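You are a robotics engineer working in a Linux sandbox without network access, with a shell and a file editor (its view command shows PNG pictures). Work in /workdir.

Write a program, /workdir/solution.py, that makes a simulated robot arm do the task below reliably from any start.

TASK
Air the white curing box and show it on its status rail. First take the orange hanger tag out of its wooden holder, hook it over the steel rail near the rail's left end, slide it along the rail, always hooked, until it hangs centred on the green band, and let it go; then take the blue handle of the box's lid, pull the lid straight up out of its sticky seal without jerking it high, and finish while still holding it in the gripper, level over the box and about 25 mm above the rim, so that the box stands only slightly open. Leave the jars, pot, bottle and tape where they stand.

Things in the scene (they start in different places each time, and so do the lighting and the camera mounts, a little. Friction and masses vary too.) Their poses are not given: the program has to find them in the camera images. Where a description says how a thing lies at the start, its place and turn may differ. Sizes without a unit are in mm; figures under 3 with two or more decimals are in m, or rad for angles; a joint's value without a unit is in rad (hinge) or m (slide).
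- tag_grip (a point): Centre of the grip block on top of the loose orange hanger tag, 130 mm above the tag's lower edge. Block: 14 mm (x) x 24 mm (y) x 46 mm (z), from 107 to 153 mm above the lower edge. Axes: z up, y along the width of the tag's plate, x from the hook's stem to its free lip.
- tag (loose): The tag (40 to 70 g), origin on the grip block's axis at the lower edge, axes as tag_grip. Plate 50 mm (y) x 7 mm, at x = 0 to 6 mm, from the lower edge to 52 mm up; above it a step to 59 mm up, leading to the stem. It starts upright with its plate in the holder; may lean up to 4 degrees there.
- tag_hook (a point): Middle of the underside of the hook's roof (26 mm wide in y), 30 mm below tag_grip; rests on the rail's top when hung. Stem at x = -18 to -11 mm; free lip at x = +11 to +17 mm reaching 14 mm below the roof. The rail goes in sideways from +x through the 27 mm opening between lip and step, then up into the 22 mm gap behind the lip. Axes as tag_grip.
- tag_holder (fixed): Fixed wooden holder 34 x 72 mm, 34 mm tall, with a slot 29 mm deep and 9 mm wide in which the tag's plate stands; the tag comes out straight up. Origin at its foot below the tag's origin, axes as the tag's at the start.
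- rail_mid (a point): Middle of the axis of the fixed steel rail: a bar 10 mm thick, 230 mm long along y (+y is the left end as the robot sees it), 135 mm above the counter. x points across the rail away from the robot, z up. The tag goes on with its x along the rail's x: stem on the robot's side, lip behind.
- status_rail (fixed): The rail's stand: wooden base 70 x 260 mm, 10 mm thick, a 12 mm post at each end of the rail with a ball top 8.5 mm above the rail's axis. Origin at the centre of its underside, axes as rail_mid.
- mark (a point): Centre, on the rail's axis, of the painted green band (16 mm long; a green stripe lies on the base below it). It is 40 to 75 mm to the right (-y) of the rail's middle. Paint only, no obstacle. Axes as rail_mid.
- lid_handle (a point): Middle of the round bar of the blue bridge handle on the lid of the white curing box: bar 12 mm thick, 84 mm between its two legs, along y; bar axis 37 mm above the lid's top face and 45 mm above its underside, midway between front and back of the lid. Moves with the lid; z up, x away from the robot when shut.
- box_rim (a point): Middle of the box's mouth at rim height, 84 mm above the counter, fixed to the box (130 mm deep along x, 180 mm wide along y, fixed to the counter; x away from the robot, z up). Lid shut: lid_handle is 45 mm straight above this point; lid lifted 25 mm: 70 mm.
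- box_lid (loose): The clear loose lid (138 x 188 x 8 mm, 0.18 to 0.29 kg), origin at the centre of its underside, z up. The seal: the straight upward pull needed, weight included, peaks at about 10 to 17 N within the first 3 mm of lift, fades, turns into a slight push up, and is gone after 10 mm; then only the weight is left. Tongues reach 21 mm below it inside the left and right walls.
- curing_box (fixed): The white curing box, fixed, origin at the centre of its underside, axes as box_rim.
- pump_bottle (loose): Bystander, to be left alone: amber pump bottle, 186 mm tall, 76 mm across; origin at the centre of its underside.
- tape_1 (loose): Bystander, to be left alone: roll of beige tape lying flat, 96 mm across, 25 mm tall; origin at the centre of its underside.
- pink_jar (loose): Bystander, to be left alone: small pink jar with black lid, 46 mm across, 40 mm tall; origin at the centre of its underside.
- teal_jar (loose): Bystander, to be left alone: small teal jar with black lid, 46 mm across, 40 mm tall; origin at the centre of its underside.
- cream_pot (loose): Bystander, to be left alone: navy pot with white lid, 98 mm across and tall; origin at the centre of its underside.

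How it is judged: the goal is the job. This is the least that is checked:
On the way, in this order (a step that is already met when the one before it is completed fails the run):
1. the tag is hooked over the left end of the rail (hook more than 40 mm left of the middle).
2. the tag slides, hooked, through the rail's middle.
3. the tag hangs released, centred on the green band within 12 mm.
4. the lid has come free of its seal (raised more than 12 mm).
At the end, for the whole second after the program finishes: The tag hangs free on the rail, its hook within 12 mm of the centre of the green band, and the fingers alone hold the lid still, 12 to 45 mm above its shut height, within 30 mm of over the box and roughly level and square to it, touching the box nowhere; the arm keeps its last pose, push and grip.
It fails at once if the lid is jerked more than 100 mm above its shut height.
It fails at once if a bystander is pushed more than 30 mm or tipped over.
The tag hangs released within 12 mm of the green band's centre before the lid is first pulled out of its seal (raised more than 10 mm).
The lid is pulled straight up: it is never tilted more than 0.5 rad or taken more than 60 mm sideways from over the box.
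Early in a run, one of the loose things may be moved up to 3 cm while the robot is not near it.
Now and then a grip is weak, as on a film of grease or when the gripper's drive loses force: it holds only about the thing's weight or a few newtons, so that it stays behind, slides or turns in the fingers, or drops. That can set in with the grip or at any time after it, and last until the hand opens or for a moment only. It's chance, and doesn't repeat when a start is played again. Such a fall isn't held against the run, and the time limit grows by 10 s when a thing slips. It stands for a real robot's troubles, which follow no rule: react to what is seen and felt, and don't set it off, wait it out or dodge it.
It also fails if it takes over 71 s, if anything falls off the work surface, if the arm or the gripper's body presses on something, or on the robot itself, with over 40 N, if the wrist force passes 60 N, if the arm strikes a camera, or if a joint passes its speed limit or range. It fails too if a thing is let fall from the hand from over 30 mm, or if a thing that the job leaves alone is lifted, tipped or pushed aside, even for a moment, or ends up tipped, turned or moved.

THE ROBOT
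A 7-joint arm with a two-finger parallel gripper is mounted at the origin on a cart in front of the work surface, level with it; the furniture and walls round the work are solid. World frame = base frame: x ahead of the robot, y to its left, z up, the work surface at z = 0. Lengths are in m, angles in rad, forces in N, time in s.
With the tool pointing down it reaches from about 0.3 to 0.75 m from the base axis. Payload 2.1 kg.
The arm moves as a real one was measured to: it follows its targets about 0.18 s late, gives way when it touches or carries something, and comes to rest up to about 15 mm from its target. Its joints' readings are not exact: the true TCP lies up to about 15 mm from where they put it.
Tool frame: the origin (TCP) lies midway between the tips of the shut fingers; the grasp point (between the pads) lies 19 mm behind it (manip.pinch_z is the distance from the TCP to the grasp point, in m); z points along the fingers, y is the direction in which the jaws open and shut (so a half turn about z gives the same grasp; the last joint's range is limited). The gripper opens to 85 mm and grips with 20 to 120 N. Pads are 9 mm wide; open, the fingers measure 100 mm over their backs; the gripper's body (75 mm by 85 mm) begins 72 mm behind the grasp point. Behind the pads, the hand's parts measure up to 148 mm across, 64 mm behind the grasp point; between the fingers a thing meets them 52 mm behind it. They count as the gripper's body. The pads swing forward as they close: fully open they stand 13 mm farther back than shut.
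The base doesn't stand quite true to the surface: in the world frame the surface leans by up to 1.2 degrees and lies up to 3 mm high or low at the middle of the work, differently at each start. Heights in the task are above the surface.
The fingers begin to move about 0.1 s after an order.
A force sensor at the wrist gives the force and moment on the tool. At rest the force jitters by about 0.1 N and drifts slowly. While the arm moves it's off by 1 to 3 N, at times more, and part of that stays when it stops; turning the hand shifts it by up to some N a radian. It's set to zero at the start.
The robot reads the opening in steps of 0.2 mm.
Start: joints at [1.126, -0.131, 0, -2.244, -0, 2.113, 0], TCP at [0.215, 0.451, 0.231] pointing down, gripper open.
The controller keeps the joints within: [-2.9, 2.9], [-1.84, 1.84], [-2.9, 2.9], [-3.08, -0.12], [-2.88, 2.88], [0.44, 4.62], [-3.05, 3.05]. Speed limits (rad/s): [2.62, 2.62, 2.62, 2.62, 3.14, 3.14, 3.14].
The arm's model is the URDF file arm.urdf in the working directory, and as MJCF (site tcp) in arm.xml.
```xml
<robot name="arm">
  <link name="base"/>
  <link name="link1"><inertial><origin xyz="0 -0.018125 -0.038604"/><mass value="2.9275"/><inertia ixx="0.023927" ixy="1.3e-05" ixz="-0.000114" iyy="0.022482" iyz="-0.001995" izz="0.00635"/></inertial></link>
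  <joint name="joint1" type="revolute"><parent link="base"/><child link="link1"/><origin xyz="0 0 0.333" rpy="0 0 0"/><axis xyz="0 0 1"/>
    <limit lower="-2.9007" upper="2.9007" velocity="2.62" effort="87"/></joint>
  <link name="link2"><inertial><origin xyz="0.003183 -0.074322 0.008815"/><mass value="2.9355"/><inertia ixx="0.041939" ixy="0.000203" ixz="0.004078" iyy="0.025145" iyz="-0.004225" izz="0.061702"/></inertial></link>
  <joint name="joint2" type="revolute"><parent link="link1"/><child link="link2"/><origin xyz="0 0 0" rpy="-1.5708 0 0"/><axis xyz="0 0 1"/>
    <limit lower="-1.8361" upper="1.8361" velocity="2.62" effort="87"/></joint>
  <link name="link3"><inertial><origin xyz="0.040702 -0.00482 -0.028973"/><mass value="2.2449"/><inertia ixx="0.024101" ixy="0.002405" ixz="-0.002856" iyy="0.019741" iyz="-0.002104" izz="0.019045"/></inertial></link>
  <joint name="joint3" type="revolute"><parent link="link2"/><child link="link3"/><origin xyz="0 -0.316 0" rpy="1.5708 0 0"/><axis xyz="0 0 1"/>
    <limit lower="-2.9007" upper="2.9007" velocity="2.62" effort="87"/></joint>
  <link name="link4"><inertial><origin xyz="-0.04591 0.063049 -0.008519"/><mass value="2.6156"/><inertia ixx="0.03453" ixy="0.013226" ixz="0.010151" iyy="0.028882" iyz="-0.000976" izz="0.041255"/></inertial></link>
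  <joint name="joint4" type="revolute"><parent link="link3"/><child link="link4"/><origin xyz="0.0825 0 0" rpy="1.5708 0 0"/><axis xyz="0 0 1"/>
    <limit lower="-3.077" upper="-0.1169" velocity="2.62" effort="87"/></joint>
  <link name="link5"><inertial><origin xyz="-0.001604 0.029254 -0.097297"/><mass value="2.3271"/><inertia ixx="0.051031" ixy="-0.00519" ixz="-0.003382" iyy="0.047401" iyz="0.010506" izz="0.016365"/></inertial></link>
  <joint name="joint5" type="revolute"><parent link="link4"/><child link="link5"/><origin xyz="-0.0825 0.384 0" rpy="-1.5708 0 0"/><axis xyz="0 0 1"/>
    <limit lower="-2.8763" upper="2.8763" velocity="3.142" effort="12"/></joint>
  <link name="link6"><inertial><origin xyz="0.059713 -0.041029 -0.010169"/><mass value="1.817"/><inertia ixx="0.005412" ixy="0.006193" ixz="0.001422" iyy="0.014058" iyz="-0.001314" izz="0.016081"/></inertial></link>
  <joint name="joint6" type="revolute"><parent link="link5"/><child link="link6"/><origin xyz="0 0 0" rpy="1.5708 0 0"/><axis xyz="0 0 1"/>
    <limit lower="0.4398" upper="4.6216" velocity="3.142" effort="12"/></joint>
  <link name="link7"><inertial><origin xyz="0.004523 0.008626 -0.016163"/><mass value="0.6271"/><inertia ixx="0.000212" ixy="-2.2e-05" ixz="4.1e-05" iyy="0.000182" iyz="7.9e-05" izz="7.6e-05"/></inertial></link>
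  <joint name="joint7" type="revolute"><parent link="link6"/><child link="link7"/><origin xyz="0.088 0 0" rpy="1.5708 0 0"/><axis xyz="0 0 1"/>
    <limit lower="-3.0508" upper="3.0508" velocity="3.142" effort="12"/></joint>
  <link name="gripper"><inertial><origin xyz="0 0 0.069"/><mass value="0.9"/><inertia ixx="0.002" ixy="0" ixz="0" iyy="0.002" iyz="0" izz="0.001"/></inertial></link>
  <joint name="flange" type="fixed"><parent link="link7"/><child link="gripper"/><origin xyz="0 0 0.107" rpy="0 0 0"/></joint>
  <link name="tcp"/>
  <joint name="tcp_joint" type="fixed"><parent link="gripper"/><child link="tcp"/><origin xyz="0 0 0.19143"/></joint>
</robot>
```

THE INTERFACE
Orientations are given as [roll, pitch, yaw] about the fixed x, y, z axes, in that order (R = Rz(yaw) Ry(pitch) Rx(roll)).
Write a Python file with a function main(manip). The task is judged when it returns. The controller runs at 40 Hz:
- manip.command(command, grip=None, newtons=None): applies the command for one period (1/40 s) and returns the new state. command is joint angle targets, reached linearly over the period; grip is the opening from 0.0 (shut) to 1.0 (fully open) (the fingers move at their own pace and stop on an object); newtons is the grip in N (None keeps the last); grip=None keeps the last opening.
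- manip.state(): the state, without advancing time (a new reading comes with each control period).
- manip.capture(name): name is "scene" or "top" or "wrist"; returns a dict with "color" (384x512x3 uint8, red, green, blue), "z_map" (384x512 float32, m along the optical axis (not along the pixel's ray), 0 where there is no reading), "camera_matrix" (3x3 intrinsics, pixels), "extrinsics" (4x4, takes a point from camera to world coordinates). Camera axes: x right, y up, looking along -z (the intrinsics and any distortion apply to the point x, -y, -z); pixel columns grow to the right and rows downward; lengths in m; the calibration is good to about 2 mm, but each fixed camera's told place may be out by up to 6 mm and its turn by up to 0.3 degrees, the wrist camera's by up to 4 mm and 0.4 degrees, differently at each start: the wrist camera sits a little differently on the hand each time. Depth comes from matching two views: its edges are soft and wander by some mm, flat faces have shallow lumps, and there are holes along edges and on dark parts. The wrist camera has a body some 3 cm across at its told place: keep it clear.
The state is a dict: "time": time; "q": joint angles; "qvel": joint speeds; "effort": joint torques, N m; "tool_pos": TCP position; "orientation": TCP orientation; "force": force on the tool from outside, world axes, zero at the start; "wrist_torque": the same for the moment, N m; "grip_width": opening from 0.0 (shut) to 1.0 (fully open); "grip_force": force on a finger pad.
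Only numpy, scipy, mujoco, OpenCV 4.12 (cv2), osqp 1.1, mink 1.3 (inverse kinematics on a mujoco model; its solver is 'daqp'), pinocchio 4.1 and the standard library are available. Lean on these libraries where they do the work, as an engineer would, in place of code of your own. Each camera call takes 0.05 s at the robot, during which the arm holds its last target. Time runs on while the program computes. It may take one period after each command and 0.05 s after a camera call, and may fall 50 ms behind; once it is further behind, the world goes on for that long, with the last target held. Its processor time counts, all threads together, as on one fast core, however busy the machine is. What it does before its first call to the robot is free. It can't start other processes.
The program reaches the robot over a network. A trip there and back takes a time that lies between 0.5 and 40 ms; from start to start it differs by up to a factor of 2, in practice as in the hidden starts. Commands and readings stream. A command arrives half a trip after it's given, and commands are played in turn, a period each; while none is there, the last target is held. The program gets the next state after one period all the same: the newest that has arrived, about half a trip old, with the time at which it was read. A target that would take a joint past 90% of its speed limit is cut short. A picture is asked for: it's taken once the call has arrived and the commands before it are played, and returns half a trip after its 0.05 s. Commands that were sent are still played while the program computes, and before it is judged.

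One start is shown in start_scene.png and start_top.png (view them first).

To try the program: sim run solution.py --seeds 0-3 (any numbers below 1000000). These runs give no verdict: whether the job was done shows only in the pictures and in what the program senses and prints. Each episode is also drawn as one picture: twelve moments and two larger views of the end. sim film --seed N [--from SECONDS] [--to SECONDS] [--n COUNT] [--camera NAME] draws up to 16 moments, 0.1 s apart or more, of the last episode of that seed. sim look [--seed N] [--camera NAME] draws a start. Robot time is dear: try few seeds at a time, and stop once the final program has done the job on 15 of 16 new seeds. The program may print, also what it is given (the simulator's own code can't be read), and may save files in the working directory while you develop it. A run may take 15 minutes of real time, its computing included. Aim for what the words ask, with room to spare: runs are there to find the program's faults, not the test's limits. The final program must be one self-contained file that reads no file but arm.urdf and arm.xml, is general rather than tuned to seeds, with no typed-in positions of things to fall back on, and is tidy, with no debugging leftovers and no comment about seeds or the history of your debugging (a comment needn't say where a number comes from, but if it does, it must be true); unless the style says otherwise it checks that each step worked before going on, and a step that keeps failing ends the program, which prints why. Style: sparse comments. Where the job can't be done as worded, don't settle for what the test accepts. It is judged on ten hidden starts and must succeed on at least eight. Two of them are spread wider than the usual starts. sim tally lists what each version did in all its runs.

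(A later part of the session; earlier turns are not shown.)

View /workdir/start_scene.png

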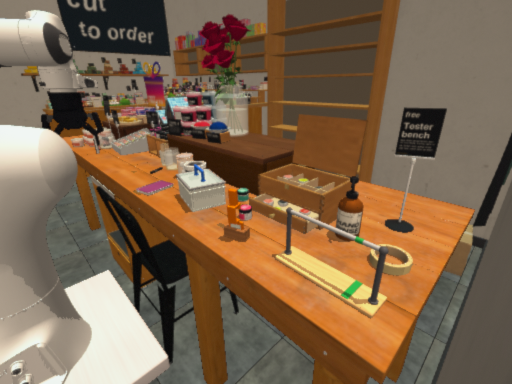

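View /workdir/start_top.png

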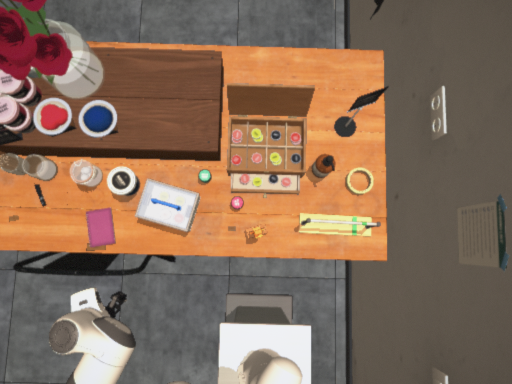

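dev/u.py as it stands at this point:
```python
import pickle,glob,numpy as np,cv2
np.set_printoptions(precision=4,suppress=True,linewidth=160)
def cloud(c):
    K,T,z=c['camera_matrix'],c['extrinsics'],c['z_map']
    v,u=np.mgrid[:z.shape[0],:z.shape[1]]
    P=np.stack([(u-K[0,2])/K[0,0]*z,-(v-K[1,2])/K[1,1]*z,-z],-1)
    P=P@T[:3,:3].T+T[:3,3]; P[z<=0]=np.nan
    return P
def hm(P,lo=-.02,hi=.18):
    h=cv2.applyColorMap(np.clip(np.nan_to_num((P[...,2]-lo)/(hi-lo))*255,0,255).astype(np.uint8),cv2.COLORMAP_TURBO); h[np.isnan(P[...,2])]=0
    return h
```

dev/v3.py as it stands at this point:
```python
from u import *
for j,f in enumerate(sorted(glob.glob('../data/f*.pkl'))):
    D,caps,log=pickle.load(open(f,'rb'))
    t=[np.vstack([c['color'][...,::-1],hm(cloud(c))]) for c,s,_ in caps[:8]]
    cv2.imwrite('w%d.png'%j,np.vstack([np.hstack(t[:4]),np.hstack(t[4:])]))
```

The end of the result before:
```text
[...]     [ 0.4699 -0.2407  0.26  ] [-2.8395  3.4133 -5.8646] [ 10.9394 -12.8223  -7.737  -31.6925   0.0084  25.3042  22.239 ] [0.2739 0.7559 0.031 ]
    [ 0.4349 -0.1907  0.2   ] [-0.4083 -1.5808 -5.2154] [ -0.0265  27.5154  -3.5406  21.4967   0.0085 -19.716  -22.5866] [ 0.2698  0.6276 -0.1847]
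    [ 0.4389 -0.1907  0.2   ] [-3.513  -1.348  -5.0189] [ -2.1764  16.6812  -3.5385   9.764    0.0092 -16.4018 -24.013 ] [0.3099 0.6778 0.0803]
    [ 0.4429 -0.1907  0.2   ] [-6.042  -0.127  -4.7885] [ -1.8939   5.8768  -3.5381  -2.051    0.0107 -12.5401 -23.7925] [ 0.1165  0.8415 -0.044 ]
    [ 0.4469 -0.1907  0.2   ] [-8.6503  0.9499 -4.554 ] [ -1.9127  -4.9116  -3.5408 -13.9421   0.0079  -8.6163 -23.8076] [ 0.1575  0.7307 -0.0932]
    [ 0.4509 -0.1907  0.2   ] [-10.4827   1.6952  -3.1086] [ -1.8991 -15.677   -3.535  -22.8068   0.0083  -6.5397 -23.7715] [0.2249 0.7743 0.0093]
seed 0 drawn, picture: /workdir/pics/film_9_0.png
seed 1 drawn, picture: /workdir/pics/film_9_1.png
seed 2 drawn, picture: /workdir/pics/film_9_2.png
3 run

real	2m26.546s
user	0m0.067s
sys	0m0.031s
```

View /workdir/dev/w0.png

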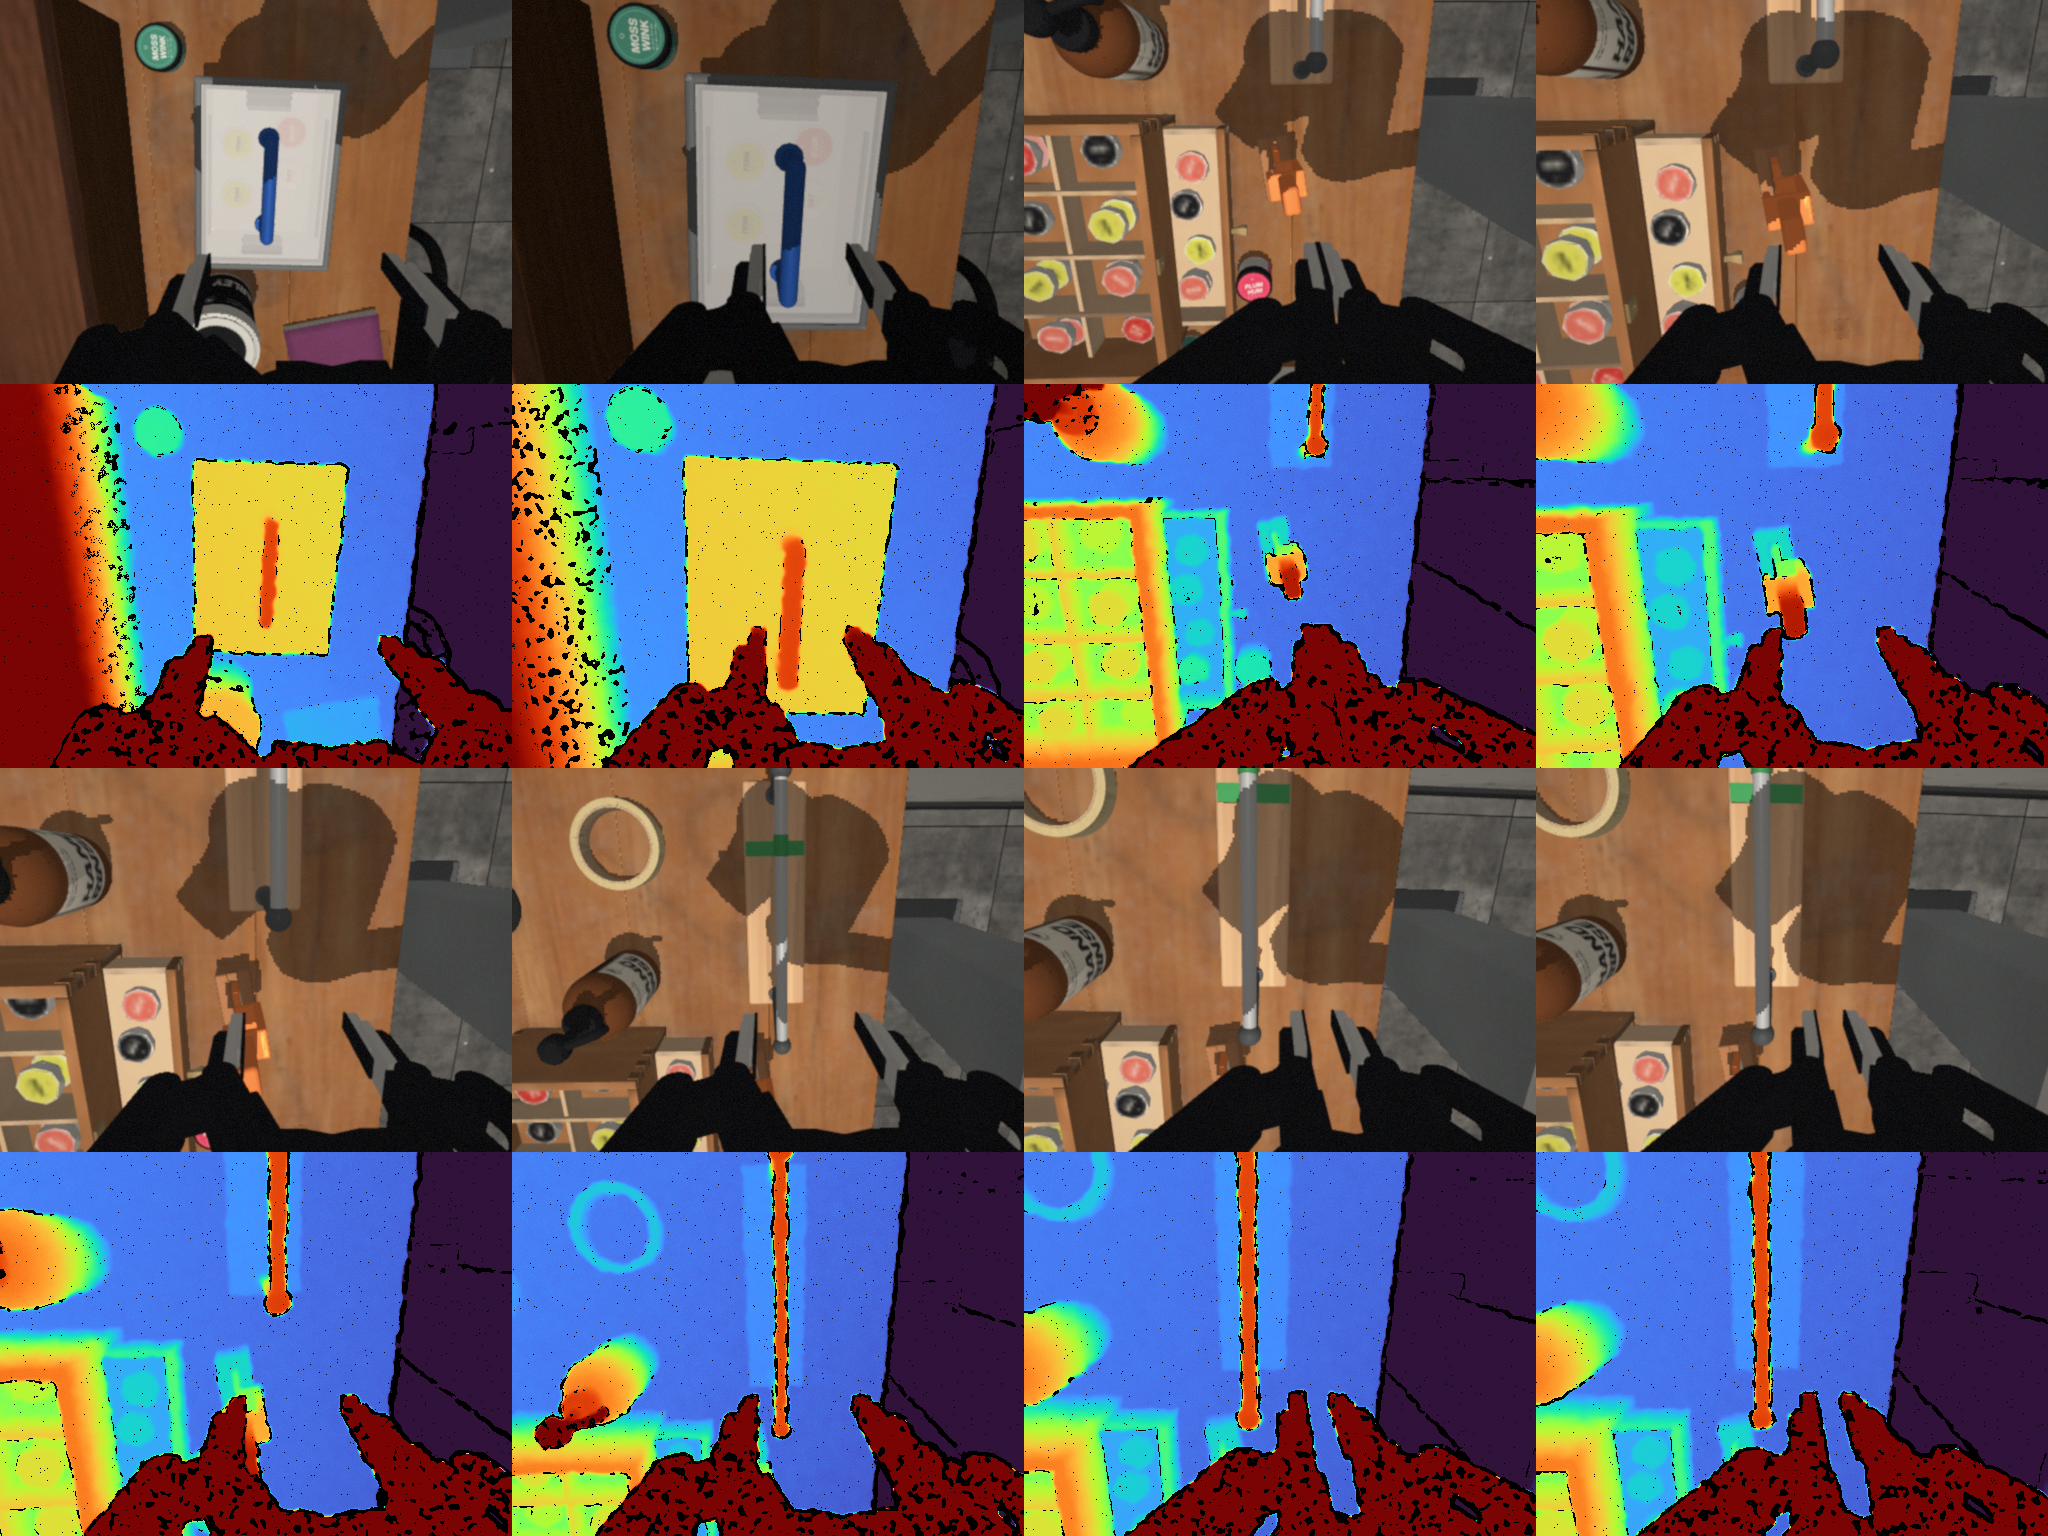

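```bash
cd /workdir/dev; python3 -c "import matplotlib" ; cat >> u.py <<'E'
def plot(t,series,fn,W=1800,H=200):
    ims=[];cols=[(200,0,0),(0,0,220),(0,150,0),(0,0,0),(200,0,200),(0,160,200),(120,120,0)]
    for name,ys in series:
        im=np.full((H,W,3),255,np.uint8);ys=np.atleast_2d(ys);lo,hi=np.nanmin(ys),np.nanmax(ys)+1e-9
        X=lambda x:(60+(x-t[0])/(t[-1]-t[0])*(W-70))
        Y=lambda y:H-8-(y-lo)/(hi-lo)*(H-16)
        for s in range(int(t[0]),int(t[-1])+1):
            cv2.line(im,(int(X(s)),0),(int(X(s)),H),(225,225,225));cv2.putText(im,str(s),(int(X(s)),H-2),0,.35,(0,0,0))
        cv2.line(im,(0,int(Y(0))),(W,int(Y(0))),(190,190,190))
        for y,c in zip(ys,cols): cv2.polylines(im,[np.int32(np.c_[X(t),Y(y)]*8)],False,c,1,16,3)
        cv2.putText(im,'%.3g'%hi,(0,14),0,.45,(0,0,0));cv2.putText(im,'%.3g'%lo,(0,H-8),0,.45,(0,0,0));cv2.putText(im,name,(0,H//2),0,.5,(0,0,0))
        im[-1]=0;ims.append(im)
    cv2.imwrite(fn,np.vstack(ims))
E
cat > id.py <<'E'
from u import *
import mujoco
from scipy.optimize import least_squares
m=mujoco.MjModel.from_xml_path('../arm.xml');d=mujoco.MjData(m)
for f in sorted(glob.glob('../data/f*.pkl')):
    D,caps,log=pickle.load(open(f,'rb'))
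    t=np.array([l[2]['time'] for l in log]);qc=np.array([l[0] for l in log]);q,v,e=[np.array([l[2][k] for l in log]) for k in('q','qvel','effort')]
    G=[];Js=[]
    for a in q:
        d.qpos[:]=a;mujoco.mj_forward(m,d);G.append(d.qfrc_bias.copy());J=np.zeros((6,7));mujoco.mj_jacSite(m,d,J[:3],J[3:],0);Js.append(J)
    G=np.array(G);Js=np.array(Js)
    print(np.diff(t)[:10],np.diff(t).max(), np.std(q[-20:],0),np.std(v[-20:],0))
plot(t,[('j%d'%(j+1),[(qc-q)[:,j]*1e3,v[:,j]*100,(e-G)[:,j]*20]) for j in range(7)],'t.png')
E
python3 id.py
```

View /workdir/dev/t.png

```text
[0.025 0.025 0.025 0.025 0.025 0.025 0.025 0.025 0.025 0.025] 0.1750000000000007 [0.0001 0.0001 0.     0.0001 0.     0.     0.0001] [0.0026 0.0016 0.0019 0.0028 0.0017 0.0014 0.0026]
[0.025 0.025 0.025 0.025 0.025 0.025 0.025 0.025 0.025 0.025] 0.1750000000000007 [0.0001 0.     0.     0.0001 0.     0.     0.    ] [0.002  0.0013 0.0019 0.0026 0.002  0.0015 0.0023]
[0.025 0.025 0.025 0.025 0.025 0.025 0.025 0.025 0.025 0.025] 0.18340000000000245 [0.0001 0.0006 0.     0.0005 0.     0.     0.    ] [0.0024 0.0039 0.0014 0.0048 0.0018 0.0016 0.0021]
Traceback (most recent call last):
  File "<string>", line 1, in <module>
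    import matplotlib
ModuleNotFoundError: No module named 'matplotlib'
```

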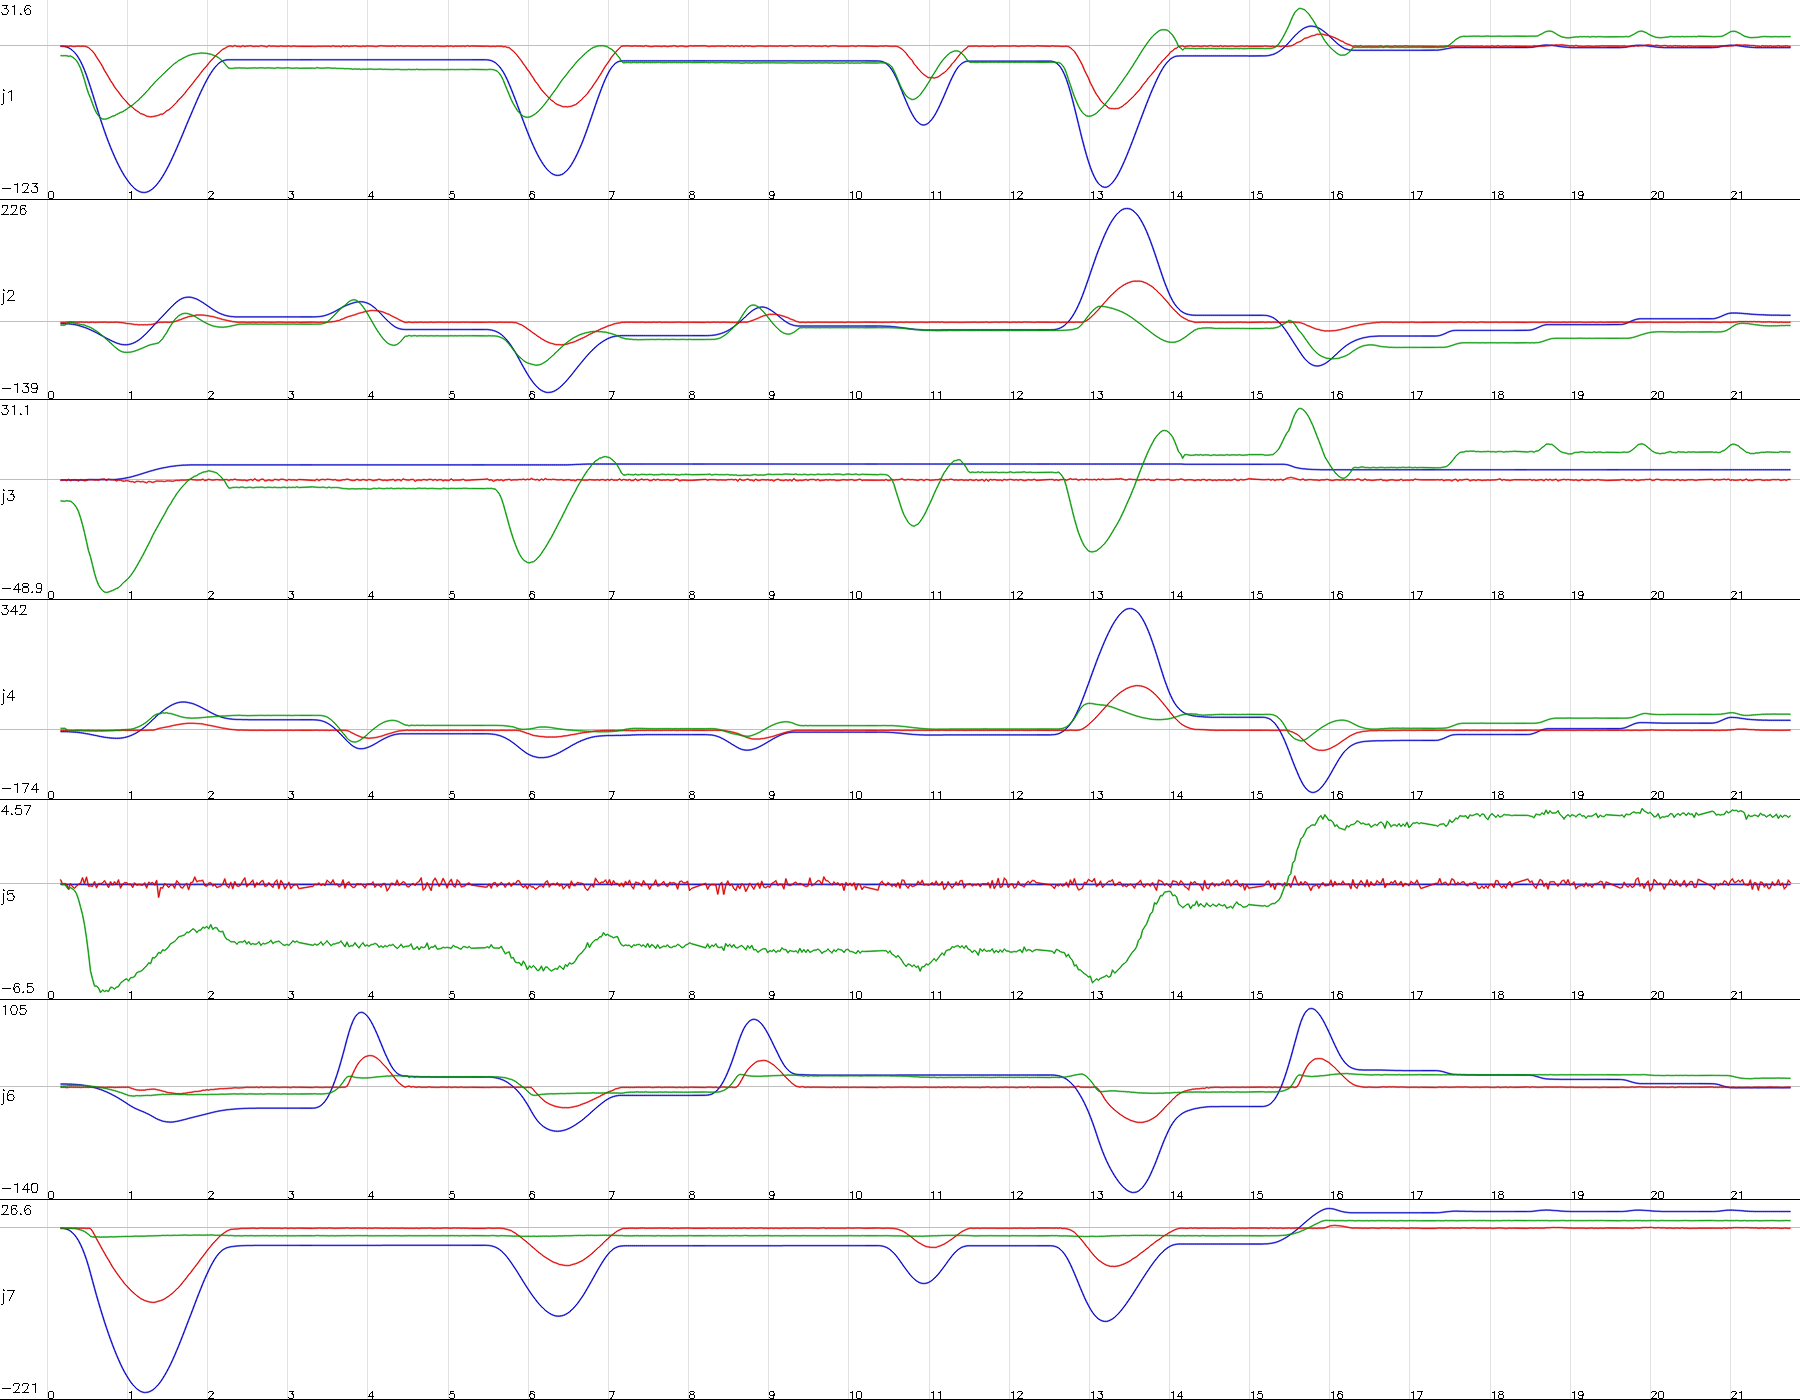

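```bash
cd /workdir/dev; cat > id2.py <<'E'
from u import *
import mujoco
m=mujoco.MjModel.from_xml_path('../arm.xml');d=mujoco.MjData(m)
for f in sorted(glob.glob('../data/f*.pkl')):
    D,caps,log=pickle.load(open(f,'rb'))
    t=np.array([l[2]['time'] for l in log]);qc=np.array([l[0] for l in log]);q,v,e=[np.array([l[2][k] for l in log]) for k in('q','qvel','effort')]
    G=[];Js=[];Ms=[];C=[]
    from scipy.signal import savgol_filter
    acc=savgol_filter(v,7,2,deriv=1,delta=.025,axis=0)
    for a,b in zip(q,v):
        d.qpos[:]=a;d.qvel[:]=b;mujoco.mj_forward(m,d);G.append(d.qfrc_bias.copy());J=np.zeros((6,7));mujoco.mj_jac(m,d,J[:3],J[3:],d.site_xpos[0]+OFF*d.site_xmat[0].reshape(3,3)[:,2] if 0 else d.xpos[-1],m.nbody-1);Js.append(J)
        M=np.zeros((7,7));mujoco.mj_fullM(m,M,d.qM) if hasattr(d,'qM') else mujoco.mj_fullM(m,d,M);Ms.append(M)
    G=np.array(G);Js=np.array(Js);Ms=np.array(Ms)
    best=None
    for off in(0,.1,.19143):
      J=Js.copy();J[:,:3]+=np.cross(Js[:,3:],np.array([0,0,-off])[None,:,None],axis=1)
      A=np.einsum('nki,nkj->nij',J[:,:3],J[:,:3]);B=np.einsum('nki,nkj->nij',J[:,3:],J[:,3:])
      for dl in np.arange(0,5,.25):
        i=np.arange(len(t));er=np.array([np.interp(i-dl,i,qc[:,j]) for j in range(7)]).T-q
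        mv=lambda M,x:np.einsum('nij,nj->ni',M,x)
        I=np.eye(7)
        X=np.stack([mv(A,er),mv(B,er),-mv(A,v),-mv(B,v)]+[er*I[j] for j in range(7)]+[-v*I[j] for j in range(7)]+[np.ones_like(v)*I[j] for j in range(7)],-1).reshape(-1,25)
        y=(e-G).ravel();w=np.linalg.lstsq(X,y,rcond=None)[0];r=np.std(X@w-y)
        if best is None or r<best[0]:best=(r,off,dl,w)
    r,off,dl,w=best;print(r,off,dl,w[:4],'\n',w[4:].reshape(3,7))
    res=e-G-np.einsum('nij,nj->ni',Ms,acc)
    for j in range(7):
        k=abs(v[:,j])>.03
        if k.sum()>10:
            X=np.c_[np.sign(v[k,j]),v[k,j],np.ones(k.sum())];w=np.linalg.lstsq(X,res[k,j],rcond=None)[0];print(j,w,np.std(X@w-res[k,j]))
E
python3 id2.py
```

```text
Traceback (most recent call last):
  File "/workdir/dev/id2.py", line 12, in <module>
    M=np.zeros((7,7));mujoco.mj_fullM(m,M,d.qM) if hasattr(d,'qM') else mujoco.mj_fullM(m,d,M);Ms.append(M)
                      ~~~~~~~~~~~~~~~^^^^^^^^^^
TypeError: mj_fullM(): incompatible function arguments. The following argument types are supported:
    1. (m: mujoco._structs.MjModel, d: mujoco._structs.MjData, dst: typing.Annotated[numpy.typing.NDArray[numpy.float64], "[m, n]", "flags.writeable", "flags.c_contiguous"]) -> None

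Invoked with: <mujoco._structs.MjModel object at 0x7f59a8f26af0>, array([[0., 0., 0., 0., 0., 0., 0.],
       [0., 0., 0., 0., 0., 0., 0.],
       [0., 0., 0., 0., 0., 0., 0.],
       [0., 0., 0., 0., 0., 0., 0.],
       [0., 0., 0., 0., 0., 0., 0.],
       [0., 0., 0., 0., 0., 0., 0.],
       [0., 0., 0., 0., 0., 0., 0.]]), array([ 1.2689,  2.0622, -0.0132,  1.4128, -0.0143,  1.2533,  1.1677, -0.0174, -0.9699, -0.0162,  0.0973,  0.0169,  0.0176, -0.0062,  0.0212,  0.1346,  0.0029,
        0.1878, -0.0025, -0.1256, -0.0022,  0.0221,  0.0002,  0.0008, -0.0005, -0.0026, -0.0012, -0.0026])
```

```bash
cd /workdir/dev; sed -i "s/mujoco.mj_fullM(m,M,d.qM) if hasattr(d,'qM') else //" id2.py; python3 id2.py
```

```text
0.10056686856494021 0 3.25 [378.2248  13.4441  33.9687   0.3939] 
 [[  37.6016   32.0444   47.4867   24.3796 3433.9021   25.9471   11.3022]
 [   4.4627    6.8051    2.7001    5.6452    1.4657    2.4967    1.6577]
 [  -0.3421   -0.0443   -0.2599    0.0188    0.047    -0.0127   -0.0095]]
0 [ 0.73    0.7326 -0.7609] 0.21179738796404032
1 [ 1.1219  0.2623 -1.7473] 0.30687900611800206
3 [ 1.0849 -0.1382  1.0679] 0.16673587628812572
5 [ 0.5996 -0.2127  0.1582] 0.08039760475867551
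6 [ 0.5116 -0.0194 -0.0044] 0.020000750622094485
0.12752178221900895 0 3.25 [380.7737  12.5917  35.0477   0.411 ] 
 [[  33.7688   30.2268   47.4376   24.8791 4535.7231   26.423    12.1169]
 [   4.2543    5.8723    1.6876    5.7884    2.6658    2.6043    1.7419]
 [  -0.398    -0.1775   -0.316    -0.0149    0.0451   -0.0165   -0.0102]]
0 [ 0.7714  0.2517 -0.7872] 0.17752103805310582
1 [ 1.0198  0.5121 -1.7662] 0.40607098414935716
3 [ 1.1008 -0.1257  1.0265] 0.15728803505605357
5 [ 0.593  -0.1854  0.1323] 0.08249528341230805
6 [ 0.5111 -0.0041 -0.0025] 0.01842318924699588
0.13487788832244044 0 3.25 [418.9845  10.1439  41.3137   2.0527] 
 [[  43.0819   27.355    73.9288   21.6639 5442.0625   27.4541   13.5291]
 [   5.0973    5.7647  -26.5703    4.7211   -4.5766    2.815     1.3413]
 [   0.1352    0.3627   -0.0651    0.0555    0.0341    0.0294   -0.0004]]
0 [ 0.851   0.6238 -0.315 ] 0.1832133752664151
1 [ 1.3018 -0.3613 -1.1619] 0.21351137516772248
3 [0.9822 0.3498 1.1532] 0.15940494403652164
5 [ 0.6398 -0.3774  0.2   ] 0.05414900505149693
6 [ 0.511   0.002  -0.0027] 0.017282071372701054
```

```bash
cd /workdir/dev; cat > armsim.py <<'E'
from u import *
import mujoco
KQ=np.array([40,30,50,25,35,25,10.]);DQ=np.array([4,6,5,5,3,2,1.]);KX=np.array([400]*3+[15]*3);DX=np.array([37]*3+[2]*3)
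class Sim:
    def __init__(s,q0,fr,delay,mass,tilt,load=0,visc=0):
        s.m=m=mujoco.MjModel.from_xml_path('/workdir/arm.xml');s.d=mujoco.MjData(m);m.opt.timestep=.0025;m.opt.gravity[:]=0
        m.opt.integrator=3;m.dof_solref[:]=[.005,1];m.dof_solimp[:,:2]=.9999;m.dof_damping[:]=visc
        s.g=mujoco.MjModel.from_xml_path('/workdir/arm.xml');s.gd=mujoco.MjData(s.g)
        m.dof_frictionloss[:]=fr;s.d.qpos[:]=q0;s.delay=delay;s.mass=mass;m.opt.gravity[:2]=np.array(tilt)*9.81
        s.ts=[0.];s.qs=[np.array(q0)];s.J=np.zeros((6,7));s.ext=lambda p:np.zeros(3);s.fr=np.array(fr);s.load=load
    def target(s,t):
        i=np.searchsorted(s.ts,t)
        if i==0:return s.qs[0]
        if i>=len(s.ts):return s.qs[-1]
        u=np.clip(1-(s.ts[i]-t)/.025,0,1);return s.qs[i-1]+u*(s.qs[i]-s.qs[i-1])
    def run(s,T):
        m,d,J=s.m,s.d,s.J
        while d.time<T-1e-6:
            mujoco.mj_step1(m,d);mujoco.mj_jac(m,d,J[:3],J[3:],d.xpos[-1],m.nbody-1)
            e=s.target(d.time-s.delay)-d.qpos
            tau=KQ*e-DQ*d.qvel+J.T@(KX*(J@e)-DX*(J@d.qvel))
            s.f=s.ext(d.site_xpos[0])
            d.qfrc_applied[:]=tau+J[:3].T@(np.array([0,0,-9.81*s.mass])+s.f)
            mujoco.mj_step2(m,d)
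if __name__=='__main__':
  from scipy.optimize import least_squares
  from multiprocessing import Pool
  def fit(f):
    D,caps,log=pickle.load(open(f,'rb'))
    t=np.array([l[2]['time'] for l in log]);qc=np.array([l[0] for l in log]);q=np.array([l[2]['q'] for l in log])
    def res(x):
        s=Sim(q[0],x[:7],x[7],x[8],x[9:11],visc=abs(x[11]));s.ts=[0]+list(t);s.qs=[qc[0]]+list(qc);o=[]
        for a in t:s.run(a);o.append(s.d.qpos.copy())
        return ((np.array(o)-q)*1e3).ravel()
    x0=np.array([1,1.1,1,1.1,.8,.6,.5,.05,.2,0.001,0.001,.05])
    def jac(x):
        r=res(x);h=np.array([.03]*7+[.004,.02,.002,.002,.03]);return np.array([(res(x+h[i]*np.eye(12)[i])-r)/h[i] for i in range(12)]).T
    r=least_squares(res,x0,jac,max_nfev=10,bounds=([.2]*7+[0,-1,-.05,-.05,0],[2]*7+[.2,1,.05,.05,1]),x_scale=[1]*7+[.1,.3,.02,.02,1]);print(r.x,r.fun.reshape(-1,7).std(0))
  Pool(3).map(fit,sorted(glob.glob('../data/f*.pkl')))
E
time OMP_NUM_THREADS=1 python3 armsim.py
```

```text
[1.0253 1.1395 0.7626 0.9928 0.5074 0.5865 0.4685 0.0933 0.2694 0.0055 0.0116 0.1751] [2.0876 0.7887 1.5986 0.9556 0.003  1.1299 1.7112]
[0.9637 1.1825 0.627  0.9503 1.2198 0.5907 0.4835 0.0982 0.2639 0.0074 0.0109 0.0249] [1.8086 0.9504 1.4295 0.7342 0.0028 1.2078 1.1035]

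real	3m21.447s
user	8m17.570s
sys	0m1.475s
```

```bash
cd /workdir/dev; cat > arm.py <<'E'
class Arm:
    """Tracks tool poses through a soft, late and sticky joint servo."""

    # Servo gains and joint friction, fitted to logged motion of the arm.
    KQ = np.diag([40., 30, 50, 25, 35, 25, 10])
    DQ = np.diag([4., 6, 5, 5, 3, 2, 1])
    KX = np.diag([400.] * 3 + [15.] * 3)
    DX = np.diag([37.] * 3 + [2.] * 3)
    FRICTION = np.array([1.0, 1.15, 0.7, 1.0, 0.6, 0.59, 0.48])
    HAND_LOAD = 2.6
    LAG = 4
    KP, KI, SHARE, LAM, EPS = 0.5, 2.0, 0.85, 5.0, 0.01

    def __init__(self, manip):
        self.model = mujoco.MjModel.from_xml_path("arm.xml")
        self.data = mujoco.MjData(self.model)
        self.config = mink.Configuration(self.model)
        self.task = mink.FrameTask("tcp", "site", 1.0, 0.5, lm_damping=1e-4)
        self.posture = mink.PostureTask(self.model, [0, 0, 0.02, 0, 0, 0, 0])
        self.posture.set_target(np.zeros(7))
        self.limits = [mink.ConfigurationLimit(self.model, min_distance_from_limits=0.08)]
        self.manip = manip
        self.state = manip.state()
        self.trim = np.zeros(7)
        self.load = 0.0
        self.grip, self.newtons = 1.0, 60.0
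        self.anchor()

    @property
    def pose(self):
        return make_pose(self.state["tool_pos"], Rot.from_euler("xyz", self.state["orientation"]))

    @property
    def width(self):
        return self.state["grip_width"] * MAX_OPENING

    def anchor(self):
        """Makes the measured pose the reference."""
        self.ref = self.pose
        self.history = deque([np.array(self.state["q"])] * (self.LAG + 1), self.LAG + 1)

    def solve(self, pose, q, rounds=2):
        self.config.update(q)
        self.task.set_target(mink.SE3.from_matrix(pose))
        for _ in range(rounds):
            step = mink.solve_ik(self.config, [self.task, self.posture], 1.0, "daqp", 1e-8, limits=self.limits)
            self.config.integrate_inplace(step, 1.0)
        return self.config.q.copy()

    def step(self, pose=None, feedback=True):
        """One control period. Without feedback the arm is a plain spring about the reference."""
        past = self.history
        if pose is None:
            q = past[-1]
        else:
            q, self.ref = self.solve(pose, past[-1]), pose
        vel = (q - past[-1]) / DT
        acc = (q - 2 * past[-1] + past[-2]) / DT ** 2
        error = (past[0] - self.state["q"]) * feedback
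        past.append(q)

        m, d = self.model, self.data
        d.qpos[:] = q
        mujoco.mj_forward(m, d)
        jac, inertial = np.zeros((6, 7)), np.zeros(7)
        mujoco.mj_jac(m, d, jac[:3], jac[3:], d.xpos[-1], m.nbody - 1)
        mujoco.mj_mulM(m, d, inertial, acc)
        stiffness = self.KQ + jac.T @ self.KX @ jac
        damping = self.DQ + jac.T @ self.DX @ jac

        if np.abs(vel).max() < 0.25:
            self.trim += self.KI * DT * stiffness @ np.clip(error, -0.01, 0.01)
            self.trim = np.clip(self.trim, -1.2 * self.FRICTION, 1.2 * self.FRICTION)
        friction = self.SHARE * self.FRICTION * np.tanh((vel + self.LAM * error) / self.EPS)
        torque = inertial + damping @ vel + friction + self.trim + jac[2] * (self.HAND_LOAD + self.load)
        target = q + self.KP * np.clip(error, -0.02, 0.02) + np.linalg.solve(stiffness, torque)
        target = np.clip(target, m.jnt_range[:, 0] + 0.03, m.jnt_range[:, 1] - 0.03)
        self.state = self.manip.command(target, self.grip, self.newtons)
E
cat > tune.py <<'E'
from armsim import *
import mink,os,sys,itertools
os.chdir('/workdir')
from collections import deque
from scipy.spatial.transform import Rotation as Rot
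DT=.025;MAX_OPENING=.085
def make_pose(p,r):
    T=np.eye(4);T[:3,:3]=r.as_matrix();T[:3,3]=p;return T
exec(open('dev/arm.py').read())
class Fake:
    def __init__(s,seed):
        r=np.random.default_rng(seed)
        s.s=Sim([.2,.2,0,-2.2,0,2.4,-1.37],Arm.FRICTION*r.uniform(.85,1.15,7),r.uniform(.065,.115),.27+r.uniform(-.05,.05),r.uniform(-.013,.013,2),visc=.1);s.s.run(.5)
    def state(s):
        d=s.s.d;mujoco.mj_kinematics(s.s.m,d);return dict(q=d.qpos.copy(),tool_pos=d.site_xpos[0].copy(),orientation=Rot.from_matrix(d.site_xmat[0].reshape(3,3)).as_euler('xyz'),time=d.time)
    def command(s,q,*a):
        t=s.s.d.time+DT;s.s.ts.append(t);s.s.qs.append(q);s.s.run(t);return s.state()
def trial(seed,par):
    a=Arm(Fake(seed));a.KP,a.KI,a.SHARE,a.LAM,a.EPS=par;L=[];ends=[];mv=[]
    for dp,T in[((0,-.15,.05),1.2),((0,0,-.07),1.),((0,0,.06),1.),((-.05,-.15,0),1.3),((.003,0,-.002),.4),((.035,0,0),.9),((0,0,-.02),.7),((0,-.13,0),2.2),((0,-.004,-.002),.4)]:
        P=a.ref.copy();n=int(T*40);e=[]
        for i in range(1,n+25):
            u=min(1,i/n);Q=P.copy();Q[:3,3]+=np.array(dp)*u**3*(10-15*u+6*u*u);a.step(Q);L.append((Q[:3,3],a.state['tool_pos']))
            x=L[-1][1]-L[max(0,len(L)-5)][0];w=np.array(dp)/np.linalg.norm(dp);e.append(np.linalg.norm(x-w*(w@x)))
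        ends.append(np.linalg.norm(a.state['tool_pos']-Q[:3,3]));mv.append(max(e))
    return np.array(ends)*1e3,np.array(mv)*1e3,np.array(L)
def ev(par):
    r=[trial(s,par) for s in range(4)];e=np.array([x[0] for x in r]);m=np.array([x[1] for x in r])
    return par,e.mean(),e.max(),m[:,1:].mean(),m[:,5:].max()
if __name__=='__main__':
    from multiprocessing import Pool
    R=Pool(4).map(ev,[(kp,ki,sh,lam,eps) for kp in(0,.6) for ki in(1,3) for sh in(.7,.9) for lam,eps in((1,.01),(3,.01),(8,.01),(3,.03))])
    for r in sorted(R,key=lambda r:r[1]+r[3]):print(r[0],np.array(r[1:]))
E
time OMP_NUM_THREADS=1 python3 tune.py
```

```text
(0.6, 3, 0.9, 8, 0.01) [0.432  1.0503 0.9351 1.8171]
(0.6, 1, 0.9, 8, 0.01) [0.6795 1.4032 0.7726 1.4808]
(0, 3, 0.9, 8, 0.01) [0.602  1.1419 1.1457 3.2772]
(0.6, 3, 0.7, 8, 0.01) [0.553  2.3525 1.3046 2.6004]
(0, 1, 0.9, 8, 0.01) [0.9109 2.0108 0.9577 1.5769]
(0.6, 1, 0.7, 8, 0.01) [0.8591 1.8872 1.1051 1.5129]
(0.6, 1, 0.9, 3, 0.01) [1.0353 2.1625 1.0626 1.9589]
(0.6, 3, 0.9, 3, 0.01) [0.7824 1.3706 1.4397 3.1593]
(0, 1, 0.9, 3, 0.01) [1.059  2.2632 1.2083 1.6707]
(0, 3, 0.7, 8, 0.01) [0.7285 2.5584 1.5662 3.1833]
(0.6, 1, 0.9, 1, 0.01) [1.2098 2.3467 1.1861 2.0673]
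(0, 1, 0.7, 8, 0.01) [1.2118 2.5194 1.3321 2.0611]
(0.6, 3, 0.7, 3, 0.01) [0.8316 2.1746 1.7271 2.8386]
(0.6, 1, 0.7, 3, 0.01) [1.2007 2.1374 1.3999 1.873 ]
(0, 1, 0.9, 1, 0.01) [1.264  2.4056 1.4295 2.0188]
(0, 3, 0.9, 3, 0.01) [1.0029 2.1831 1.8455 2.7096]
(0.6, 1, 0.9, 3, 0.03) [1.4872 2.3046 1.4864 2.4093]
(0, 1, 0.7, 3, 0.01) [1.4207 2.9989 1.5617 2.6524]
(0, 3, 0.7, 3, 0.01) [1.0336 3.1822 1.9882 3.5043]
(0.6, 3, 0.9, 3, 0.03) [1.1816 2.2465 1.8747 3.3233]
(0.6, 3, 0.7, 1, 0.01) [1.0766 1.9036 2.0021 3.2176]
(0.6, 3, 0.7, 3, 0.03) [1.0705 2.2238 2.0326 3.4712]
(0.6, 3, 0.9, 1, 0.01) [1.1089 1.9199 2.001  3.6995]
(0, 1, 0.9, 3, 0.03) [1.5431 2.9108 1.5776 2.5112]
(0.6, 1, 0.7, 1, 0.01) [1.5203 2.6969 1.687  2.4412]
(0.6, 1, 0.7, 3, 0.03) [1.6262 2.8363 1.7584 2.5839]
(0, 3, 0.9, 3, 0.03) [1.3627 2.6894 2.5522 3.9125]
(0, 1, 0.7, 1, 0.01) [1.9511 3.7371 2.0846 4.775 ]
(0, 3, 0.7, 3, 0.03) [1.5341 2.893  2.5441 3.9901]
(0, 1, 0.7, 3, 0.03) [1.9788 3.8688 2.1211 4.4423]
(0, 3, 0.9, 1, 0.01) [1.5319 2.9149 2.7396 4.1215]
(0, 3, 0.7, 1, 0.01) [1.5879 3.6027 2.7666 5.4937]

real	0m53.055s
user	3m19.847s
sys	0m0.431s
```

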